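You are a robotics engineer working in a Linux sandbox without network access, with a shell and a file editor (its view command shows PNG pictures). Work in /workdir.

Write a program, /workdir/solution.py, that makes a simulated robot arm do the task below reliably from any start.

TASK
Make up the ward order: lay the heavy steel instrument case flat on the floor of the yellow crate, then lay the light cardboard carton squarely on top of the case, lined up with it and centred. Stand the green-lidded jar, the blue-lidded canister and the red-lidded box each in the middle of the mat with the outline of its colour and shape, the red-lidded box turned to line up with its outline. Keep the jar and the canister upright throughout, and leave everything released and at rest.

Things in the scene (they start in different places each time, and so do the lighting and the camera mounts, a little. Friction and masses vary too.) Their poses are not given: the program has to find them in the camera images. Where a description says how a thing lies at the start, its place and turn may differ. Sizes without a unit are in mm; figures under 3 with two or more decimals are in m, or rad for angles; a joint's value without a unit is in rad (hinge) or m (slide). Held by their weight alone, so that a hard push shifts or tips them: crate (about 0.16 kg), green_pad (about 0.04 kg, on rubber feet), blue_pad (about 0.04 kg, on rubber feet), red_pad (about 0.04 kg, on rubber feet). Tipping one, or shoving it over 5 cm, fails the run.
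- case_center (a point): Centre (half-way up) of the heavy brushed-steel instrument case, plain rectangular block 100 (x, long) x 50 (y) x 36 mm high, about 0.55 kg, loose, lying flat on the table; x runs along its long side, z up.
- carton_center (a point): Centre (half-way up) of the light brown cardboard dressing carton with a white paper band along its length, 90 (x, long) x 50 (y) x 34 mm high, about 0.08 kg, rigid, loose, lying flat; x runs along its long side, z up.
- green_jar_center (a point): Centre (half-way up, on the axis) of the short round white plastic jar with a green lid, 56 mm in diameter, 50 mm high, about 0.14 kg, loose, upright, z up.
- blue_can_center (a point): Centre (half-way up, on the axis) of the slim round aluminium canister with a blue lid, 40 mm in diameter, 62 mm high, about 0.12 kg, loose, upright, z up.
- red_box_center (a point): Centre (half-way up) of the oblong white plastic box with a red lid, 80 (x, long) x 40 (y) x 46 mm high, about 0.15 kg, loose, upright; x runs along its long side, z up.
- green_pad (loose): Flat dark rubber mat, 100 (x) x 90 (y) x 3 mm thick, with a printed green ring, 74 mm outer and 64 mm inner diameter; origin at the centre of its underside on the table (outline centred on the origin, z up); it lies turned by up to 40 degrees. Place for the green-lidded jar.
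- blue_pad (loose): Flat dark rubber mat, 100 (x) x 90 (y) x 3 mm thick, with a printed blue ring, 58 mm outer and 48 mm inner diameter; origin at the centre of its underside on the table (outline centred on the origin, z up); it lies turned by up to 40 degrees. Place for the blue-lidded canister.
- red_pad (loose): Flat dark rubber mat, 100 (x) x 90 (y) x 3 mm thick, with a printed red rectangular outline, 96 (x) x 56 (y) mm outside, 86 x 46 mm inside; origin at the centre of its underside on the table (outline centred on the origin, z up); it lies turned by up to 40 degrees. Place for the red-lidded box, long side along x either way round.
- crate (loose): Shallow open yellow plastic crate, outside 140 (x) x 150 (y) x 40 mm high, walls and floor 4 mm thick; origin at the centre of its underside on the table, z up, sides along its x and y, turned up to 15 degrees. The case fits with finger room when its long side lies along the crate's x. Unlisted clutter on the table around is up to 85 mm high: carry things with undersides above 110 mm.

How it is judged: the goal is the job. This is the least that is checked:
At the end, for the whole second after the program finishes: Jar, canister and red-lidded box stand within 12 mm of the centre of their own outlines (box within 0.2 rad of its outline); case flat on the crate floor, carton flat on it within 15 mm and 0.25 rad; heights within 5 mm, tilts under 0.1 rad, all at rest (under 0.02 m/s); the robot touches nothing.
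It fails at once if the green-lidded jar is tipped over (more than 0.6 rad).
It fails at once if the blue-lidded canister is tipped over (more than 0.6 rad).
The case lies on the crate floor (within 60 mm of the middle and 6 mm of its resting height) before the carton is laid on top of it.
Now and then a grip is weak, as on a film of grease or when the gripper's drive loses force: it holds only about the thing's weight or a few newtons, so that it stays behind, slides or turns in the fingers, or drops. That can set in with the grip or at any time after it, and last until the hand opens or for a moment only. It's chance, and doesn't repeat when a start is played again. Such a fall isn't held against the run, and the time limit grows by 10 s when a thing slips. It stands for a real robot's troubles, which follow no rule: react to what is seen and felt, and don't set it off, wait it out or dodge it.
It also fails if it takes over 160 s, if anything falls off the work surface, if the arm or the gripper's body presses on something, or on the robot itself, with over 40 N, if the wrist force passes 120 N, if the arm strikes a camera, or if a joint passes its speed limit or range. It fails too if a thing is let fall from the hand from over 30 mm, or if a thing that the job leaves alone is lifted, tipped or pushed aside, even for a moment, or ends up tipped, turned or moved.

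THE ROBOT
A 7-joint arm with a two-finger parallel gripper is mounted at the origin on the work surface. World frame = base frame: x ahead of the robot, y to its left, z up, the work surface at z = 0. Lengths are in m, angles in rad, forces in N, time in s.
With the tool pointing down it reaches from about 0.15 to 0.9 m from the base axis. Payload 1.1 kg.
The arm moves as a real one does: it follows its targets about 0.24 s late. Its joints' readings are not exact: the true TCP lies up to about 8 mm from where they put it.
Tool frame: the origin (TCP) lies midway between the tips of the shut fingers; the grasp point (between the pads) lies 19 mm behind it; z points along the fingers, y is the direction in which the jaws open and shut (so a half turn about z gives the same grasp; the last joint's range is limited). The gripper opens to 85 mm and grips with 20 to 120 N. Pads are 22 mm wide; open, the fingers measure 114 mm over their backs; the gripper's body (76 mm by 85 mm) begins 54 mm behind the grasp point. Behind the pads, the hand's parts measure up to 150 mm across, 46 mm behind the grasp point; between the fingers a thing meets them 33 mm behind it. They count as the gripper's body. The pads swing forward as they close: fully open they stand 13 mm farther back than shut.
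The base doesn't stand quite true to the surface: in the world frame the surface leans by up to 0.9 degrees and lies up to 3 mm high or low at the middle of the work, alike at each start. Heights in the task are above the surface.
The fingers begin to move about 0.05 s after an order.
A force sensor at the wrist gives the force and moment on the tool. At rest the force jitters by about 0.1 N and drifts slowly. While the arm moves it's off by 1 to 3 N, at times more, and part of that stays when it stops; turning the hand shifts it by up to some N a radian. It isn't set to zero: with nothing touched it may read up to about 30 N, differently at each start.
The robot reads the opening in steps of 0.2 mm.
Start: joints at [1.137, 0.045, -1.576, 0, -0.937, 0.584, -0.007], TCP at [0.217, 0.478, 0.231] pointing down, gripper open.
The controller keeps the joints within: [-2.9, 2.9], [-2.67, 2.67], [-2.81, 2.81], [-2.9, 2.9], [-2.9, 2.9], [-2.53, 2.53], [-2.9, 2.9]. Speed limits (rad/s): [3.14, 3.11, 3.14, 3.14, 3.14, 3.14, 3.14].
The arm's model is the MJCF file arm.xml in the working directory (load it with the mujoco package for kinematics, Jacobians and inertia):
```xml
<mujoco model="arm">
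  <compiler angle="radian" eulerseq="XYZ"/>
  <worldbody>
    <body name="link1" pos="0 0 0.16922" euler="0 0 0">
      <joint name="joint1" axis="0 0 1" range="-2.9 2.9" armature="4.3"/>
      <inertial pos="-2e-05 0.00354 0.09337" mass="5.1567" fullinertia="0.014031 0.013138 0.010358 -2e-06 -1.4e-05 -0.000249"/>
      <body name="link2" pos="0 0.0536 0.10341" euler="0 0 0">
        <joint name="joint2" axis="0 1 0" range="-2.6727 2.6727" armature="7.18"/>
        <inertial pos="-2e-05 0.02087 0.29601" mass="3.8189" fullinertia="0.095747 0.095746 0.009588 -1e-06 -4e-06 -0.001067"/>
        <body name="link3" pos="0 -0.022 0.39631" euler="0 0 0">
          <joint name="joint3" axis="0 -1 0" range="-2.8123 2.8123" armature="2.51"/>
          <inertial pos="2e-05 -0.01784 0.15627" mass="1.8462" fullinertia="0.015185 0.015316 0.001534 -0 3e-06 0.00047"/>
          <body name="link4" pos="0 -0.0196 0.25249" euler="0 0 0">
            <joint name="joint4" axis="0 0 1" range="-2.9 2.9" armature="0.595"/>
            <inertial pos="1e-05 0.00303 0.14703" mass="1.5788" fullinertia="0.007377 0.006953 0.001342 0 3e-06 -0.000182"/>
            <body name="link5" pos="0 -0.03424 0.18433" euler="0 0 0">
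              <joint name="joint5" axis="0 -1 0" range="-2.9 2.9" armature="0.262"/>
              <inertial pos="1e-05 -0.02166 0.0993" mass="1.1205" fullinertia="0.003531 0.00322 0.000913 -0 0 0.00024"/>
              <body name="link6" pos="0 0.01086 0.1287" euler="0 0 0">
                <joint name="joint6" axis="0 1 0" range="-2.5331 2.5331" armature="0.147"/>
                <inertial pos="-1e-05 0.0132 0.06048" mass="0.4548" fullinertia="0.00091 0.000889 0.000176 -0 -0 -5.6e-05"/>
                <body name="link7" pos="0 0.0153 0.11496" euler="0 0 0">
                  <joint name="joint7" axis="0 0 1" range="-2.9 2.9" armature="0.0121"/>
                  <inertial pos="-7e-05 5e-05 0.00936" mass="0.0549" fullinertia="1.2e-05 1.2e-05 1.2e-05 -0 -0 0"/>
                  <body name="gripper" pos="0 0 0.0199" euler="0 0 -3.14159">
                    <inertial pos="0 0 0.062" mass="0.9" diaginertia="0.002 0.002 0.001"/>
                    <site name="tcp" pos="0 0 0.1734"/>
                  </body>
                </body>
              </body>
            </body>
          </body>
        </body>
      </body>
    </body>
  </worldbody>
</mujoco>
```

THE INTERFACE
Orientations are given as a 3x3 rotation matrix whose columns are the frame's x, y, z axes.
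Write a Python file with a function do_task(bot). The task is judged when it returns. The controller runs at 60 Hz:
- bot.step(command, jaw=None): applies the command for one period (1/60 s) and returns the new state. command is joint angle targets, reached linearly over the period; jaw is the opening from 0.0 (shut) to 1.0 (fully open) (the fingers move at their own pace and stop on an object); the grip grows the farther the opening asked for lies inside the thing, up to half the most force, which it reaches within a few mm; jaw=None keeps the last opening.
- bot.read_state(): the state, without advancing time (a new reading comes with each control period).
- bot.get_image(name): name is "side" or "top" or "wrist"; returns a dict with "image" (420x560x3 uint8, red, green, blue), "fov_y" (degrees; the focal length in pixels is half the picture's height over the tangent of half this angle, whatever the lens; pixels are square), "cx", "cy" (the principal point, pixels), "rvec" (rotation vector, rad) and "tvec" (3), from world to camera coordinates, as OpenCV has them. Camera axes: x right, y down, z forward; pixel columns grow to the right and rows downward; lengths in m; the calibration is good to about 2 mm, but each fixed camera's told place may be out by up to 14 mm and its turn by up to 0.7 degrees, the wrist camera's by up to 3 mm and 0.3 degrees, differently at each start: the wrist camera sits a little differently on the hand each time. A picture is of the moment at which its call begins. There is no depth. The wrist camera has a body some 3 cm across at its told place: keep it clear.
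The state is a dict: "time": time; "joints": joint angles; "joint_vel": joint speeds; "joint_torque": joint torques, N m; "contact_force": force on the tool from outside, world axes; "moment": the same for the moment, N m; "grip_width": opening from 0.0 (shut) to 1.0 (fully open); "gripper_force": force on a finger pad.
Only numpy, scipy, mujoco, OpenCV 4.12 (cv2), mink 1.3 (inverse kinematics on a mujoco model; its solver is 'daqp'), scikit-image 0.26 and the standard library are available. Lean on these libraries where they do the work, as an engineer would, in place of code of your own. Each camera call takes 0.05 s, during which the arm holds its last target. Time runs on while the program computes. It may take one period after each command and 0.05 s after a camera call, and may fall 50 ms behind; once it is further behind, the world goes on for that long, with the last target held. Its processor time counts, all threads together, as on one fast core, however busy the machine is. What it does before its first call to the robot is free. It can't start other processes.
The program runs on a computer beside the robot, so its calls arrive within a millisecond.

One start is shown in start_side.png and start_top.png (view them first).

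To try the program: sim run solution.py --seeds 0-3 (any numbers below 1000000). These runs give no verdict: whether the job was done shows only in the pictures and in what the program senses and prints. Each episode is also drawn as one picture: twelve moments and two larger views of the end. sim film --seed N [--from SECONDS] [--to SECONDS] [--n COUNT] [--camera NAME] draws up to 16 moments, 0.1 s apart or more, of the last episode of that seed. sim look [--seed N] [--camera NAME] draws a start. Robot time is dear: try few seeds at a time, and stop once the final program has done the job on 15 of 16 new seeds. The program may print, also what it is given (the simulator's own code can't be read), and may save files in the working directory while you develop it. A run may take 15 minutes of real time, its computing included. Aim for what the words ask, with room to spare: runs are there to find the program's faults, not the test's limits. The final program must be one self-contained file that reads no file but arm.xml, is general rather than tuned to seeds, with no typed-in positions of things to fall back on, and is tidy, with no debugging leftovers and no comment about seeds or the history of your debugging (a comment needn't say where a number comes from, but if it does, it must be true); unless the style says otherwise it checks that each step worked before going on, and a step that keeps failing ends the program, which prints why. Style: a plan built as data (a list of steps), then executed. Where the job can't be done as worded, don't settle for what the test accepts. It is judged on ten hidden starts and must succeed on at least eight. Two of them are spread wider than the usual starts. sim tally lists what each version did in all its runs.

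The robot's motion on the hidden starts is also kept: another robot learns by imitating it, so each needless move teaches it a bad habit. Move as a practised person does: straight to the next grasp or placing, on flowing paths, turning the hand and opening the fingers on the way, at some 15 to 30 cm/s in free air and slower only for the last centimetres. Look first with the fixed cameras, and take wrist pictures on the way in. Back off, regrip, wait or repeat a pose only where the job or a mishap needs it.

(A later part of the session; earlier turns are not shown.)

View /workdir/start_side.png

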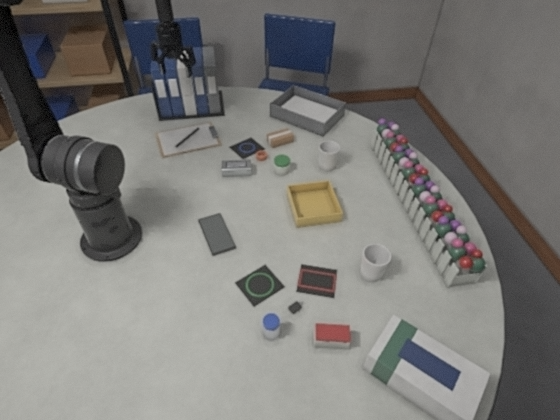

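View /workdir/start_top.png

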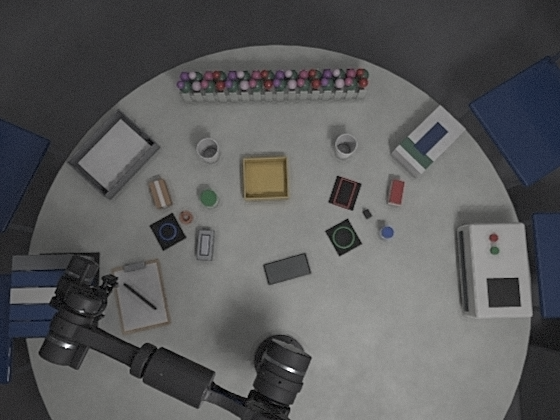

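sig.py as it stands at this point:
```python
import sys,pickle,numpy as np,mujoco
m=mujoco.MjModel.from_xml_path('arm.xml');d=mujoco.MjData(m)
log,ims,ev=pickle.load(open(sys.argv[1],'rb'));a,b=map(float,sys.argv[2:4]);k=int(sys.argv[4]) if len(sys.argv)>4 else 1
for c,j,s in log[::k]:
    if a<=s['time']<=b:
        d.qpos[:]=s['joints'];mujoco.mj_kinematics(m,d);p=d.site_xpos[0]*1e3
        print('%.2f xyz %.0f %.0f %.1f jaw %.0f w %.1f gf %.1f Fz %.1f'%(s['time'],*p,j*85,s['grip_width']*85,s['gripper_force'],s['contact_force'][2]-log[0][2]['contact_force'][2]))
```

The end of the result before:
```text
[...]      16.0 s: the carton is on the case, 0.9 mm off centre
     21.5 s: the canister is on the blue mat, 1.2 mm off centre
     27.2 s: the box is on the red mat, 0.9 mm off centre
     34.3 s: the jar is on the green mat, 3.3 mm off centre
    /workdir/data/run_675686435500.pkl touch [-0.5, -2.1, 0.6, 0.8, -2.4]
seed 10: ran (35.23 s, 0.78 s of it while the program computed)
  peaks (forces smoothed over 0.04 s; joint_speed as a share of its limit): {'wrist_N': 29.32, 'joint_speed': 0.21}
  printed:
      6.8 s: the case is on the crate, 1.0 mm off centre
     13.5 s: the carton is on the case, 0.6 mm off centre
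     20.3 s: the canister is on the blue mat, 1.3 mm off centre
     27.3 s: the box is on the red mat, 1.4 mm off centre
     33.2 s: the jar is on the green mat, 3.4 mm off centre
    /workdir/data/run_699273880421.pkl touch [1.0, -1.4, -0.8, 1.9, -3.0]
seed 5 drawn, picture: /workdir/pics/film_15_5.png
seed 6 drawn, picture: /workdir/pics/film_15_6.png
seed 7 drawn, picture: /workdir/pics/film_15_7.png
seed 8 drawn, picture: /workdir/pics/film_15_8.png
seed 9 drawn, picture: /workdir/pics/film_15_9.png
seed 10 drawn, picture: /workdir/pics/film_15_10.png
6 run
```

```bash
cd /workdir; python rep.py data/run_607226069963.pkl; python sig.py data/run_607226069963.pkl 3.1 3.9 2; python sig.py data/run_683568724658.pkl 11.2 13.6 3;  python -c "
import pickle,cv2,numpy as np
l,ims,ev=pickle.load(open('data/run_607226069963.pkl','rb'))
W=[im['image'][...,::-1] for n,im,s in ims if n=='wrist']
cv2.imwrite('m.png',cv2.resize(np.hstack(W[-2:]),None,fx=1.7,fy=1.7))"; sim film --seed 6 --from 3.0 --to 3.8 --n 8 --camera wrist
```

View /workdir/m.png

View /workdir/pics/film_15_6.png

```text
gaps []
2 1.24 z222 green mat True [441.3 453.7  -5.8] d [ 4.7  0.8 -5.8] yaw 0.000 [1.  0.5 2. ]
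4 2.48 z142 case True [637.2 290.1  -7.6] d [-2.7  0.1 -1.8] yaw 0.679 [0.3 0.8 1.8]
5 2.77 z134 case True [636.3 290.6  -7.4] d [-0.8  0.4  0.2] yaw 0.676 [0.4 0.3 1.4]
6 3.09 z91 case True [636.2 291.   -6.8] d [-0.1  0.4  0.6] yaw 0.673 [0.5 0.2 1.1]
   halt t=3.38 height 12.4
   halt t=3.38 height 12.4
   halt t=3.38 height 12.4
   halt t=3.38 height 12.4
   halt t=3.38 height 12.4
3.17 xyz 637 292 70.1 jaw 72 w 72.0 gf 0.0 Fz 0.9
3.21 xyz 637 292 61.2 jaw 72 w 72.0 gf 0.0 Fz 1.3
3.24 xyz 637 292 52.7 jaw 72 w 72.0 gf 0.0 Fz 0.4
3.27 xyz 636 292 44.5 jaw 72 w 72.0 gf 0.0 Fz -0.2
3.31 xyz 636 291 37.0 jaw 72 w 72.0 gf 0.0 Fz -0.6
3.34 xyz 636 291 30.3 jaw 72 w 72.0 gf 0.0 Fz -0.0
3.38 xyz 636 292 25.6 jaw 72 w 72.0 gf 34.3 Fz 66.6
3.41 xyz 637 292 25.0 jaw 72 w 72.0 gf 40.1 Fz 79.4
3.44 xyz 637 292 25.0 jaw 72 w 72.0 gf 34.9 Fz 69.1
3.48 xyz 637 292 25.0 jaw 72 w 72.0 gf 33.9 Fz 67.5
3.51 xyz 637 292 25.1 jaw 72 w 72.0 gf 30.4 Fz 60.2
3.54 xyz 637 292 25.2 jaw 72 w 72.0 gf 19.8 Fz 39.4
3.58 xyz 638 293 25.6 jaw 72 w 72.0 gf 13.8 Fz 27.9
3.61 xyz 638 293 26.0 jaw 72 w 72.0 gf 6.7 Fz 13.6
3.64 xyz 638 293 26.8 jaw 72 w 72.0 gf 0.6 Fz 0.7
3.67 xyz 638 292 28.1 jaw 72 w 72.0 gf 0.0 Fz -1.5
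3.71 xyz 636 292 30.3 jaw 72 w 72.0 gf 0.0 Fz -1.5
3.74 xyz 634 291 34.1 jaw 72 w 72.0 gf 0.0 Fz -2.1
3.77 xyz 633 290 39.7 jaw 72 w 72.0 gf 0.0 Fz -1.1
3.81 xyz 633 290 47.0 jaw 72 w 72.0 gf 0.0 Fz -1.1
3.84 xyz 633 290 55.6 jaw 72 w 72.0 gf 0.0 Fz -1.1
3.88 xyz 634 290 64.9 jaw 72 w 72.0 gf 0.0 Fz -0.2
11.24 xyz 321 317 3.9 jaw 38 w 72.0 gf 0.0 Fz -0.0
11.29 xyz 321 317 3.5 jaw 38 w 66.2 gf 0.0 Fz 0.1
11.34 xyz 321 317 3.3 jaw 38 w 59.2 gf 0.0 Fz 0.0
11.39 xyz 321 317 3.0 jaw 38 w 51.7 gf 0.0 Fz 0.0
11.44 xyz 322 317 3.2 jaw 38 w 48.7 gf 61.2 Fz 30.5
11.49 xyz 322 317 3.2 jaw 38 w 48.7 gf 61.0 Fz 30.8
11.54 xyz 322 317 3.2 jaw 38 w 48.7 gf 61.0 Fz 30.4
11.59 xyz 322 317 3.2 jaw 38 w 48.7 gf 60.8 Fz 27.6
11.64 xyz 322 317 3.3 jaw 38 w 48.4 gf 62.6 Fz -1.4
11.69 xyz 321 316 4.6 jaw 38 w 49.4 gf 26.0 Fz -1.7
11.74 xyz 319 314 8.2 jaw 38 w 49.6 gf 5.7 Fz -1.0
11.79 xyz 319 314 12.4 jaw 38 w 49.6 gf 3.4 Fz 1.5
11.84 xyz 320 315 13.4 jaw 38 w 49.6 gf 3.6 Fz -0.1
11.89 xyz 320 315 12.6 jaw 38 w 49.6 gf 4.3 Fz 0.8
11.94 xyz 321 316 10.9 jaw 38 w 49.8 gf 4.1 Fz 0.3
11.99 xyz 321 316 9.1 jaw 38 w 49.8 gf 3.9 Fz 0.3
12.04 xyz 322 317 7.6 jaw 38 w 49.8 gf 3.4 Fz 0.0
12.09 xyz 322 317 6.6 jaw 38 w 49.8 gf 3.1 Fz 0.0
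12.14 xyz 322 317 5.9 jaw 38 w 49.8 gf 2.9 Fz 0.3
12.19 xyz 322 317 5.4 jaw 38 w 49.8 gf 2.8 Fz 0.2
12.24 xyz 323 318 5.1 jaw 72 w 49.6 gf 3.6 Fz 0.5
12.29 xyz 323 318 4.9 jaw 72 w 51.0 gf 0.0 Fz 0.2
12.34 xyz 323 318 4.9 jaw 72 w 58.0 gf 0.0 Fz 0.4
12.44 xyz 323 318 4.9 jaw 72 w 71.3 gf 0.0 Fz 0.3
12.49 xyz 323 318 4.9 jaw 72 w 72.0 gf 0.0 Fz 0.2
12.54 xyz 323 318 4.9 jaw 72 w 72.0 gf 0.0 Fz 0.3
12.59 xyz 323 317 4.4 jaw 38 w 72.0 gf 0.0 Fz 0.4
12.64 xyz 323 317 3.5 jaw 38 w 70.6 gf 0.0 Fz 0.1
12.69 xyz 323 317 2.7 jaw 38 w 63.9 gf 0.0 Fz 0.0
12.74 xyz 323 317 2.1 jaw 38 w 56.6 gf 0.0 Fz -0.1
12.79 xyz 324 317 1.9 jaw 38 w 49.4 gf 24.0 Fz 30.0
12.84 xyz 324 317 2.2 jaw 38 w 48.7 gf 60.4 Fz 27.2
12.89 xyz 324 317 2.2 jaw 38 w 48.7 gf 60.5 Fz 26.5
12.94 xyz 324 317 2.2 jaw 38 w 48.7 gf 60.5 Fz 26.7
12.99 xyz 324 317 2.2 jaw 38 w 48.7 gf 59.5 Fz 18.0
13.04 xyz 324 317 2.7 jaw 38 w 48.7 gf 61.9 Fz -2.1
13.09 xyz 323 316 4.7 jaw 38 w 48.7 gf 61.9 Fz -2.3
13.14 xyz 321 314 9.6 jaw 38 w 48.7 gf 61.9 Fz -2.6
13.19 xyz 321 314 17.7 jaw 38 w 48.7 gf 61.9 Fz -2.6
13.24 xyz 322 315 28.6 jaw 38 w 48.7 gf 61.9 Fz -2.0
13.29 xyz 323 316 40.8 jaw 38 w 48.7 gf 61.9 Fz -0.8
13.34 xyz 324 317 53.4 jaw 38 w 48.7 gf 61.9 Fz -1.4
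13.39 xyz 324 317 65.8 jaw 38 w 48.7 gf 61.9 Fz -1.5
13.44 xyz 324 317 78.2 jaw 38 w 48.7 gf 62.0 Fz -0.3
13.49 xyz 325 317 90.4 jaw 38 w 48.7 gf 62.0 Fz -1.2
13.59 xyz 326 315 113.0 jaw 38 w 48.7 gf 62.0 Fz -0.1
picture: /workdir/pics/part_0_6.png
```

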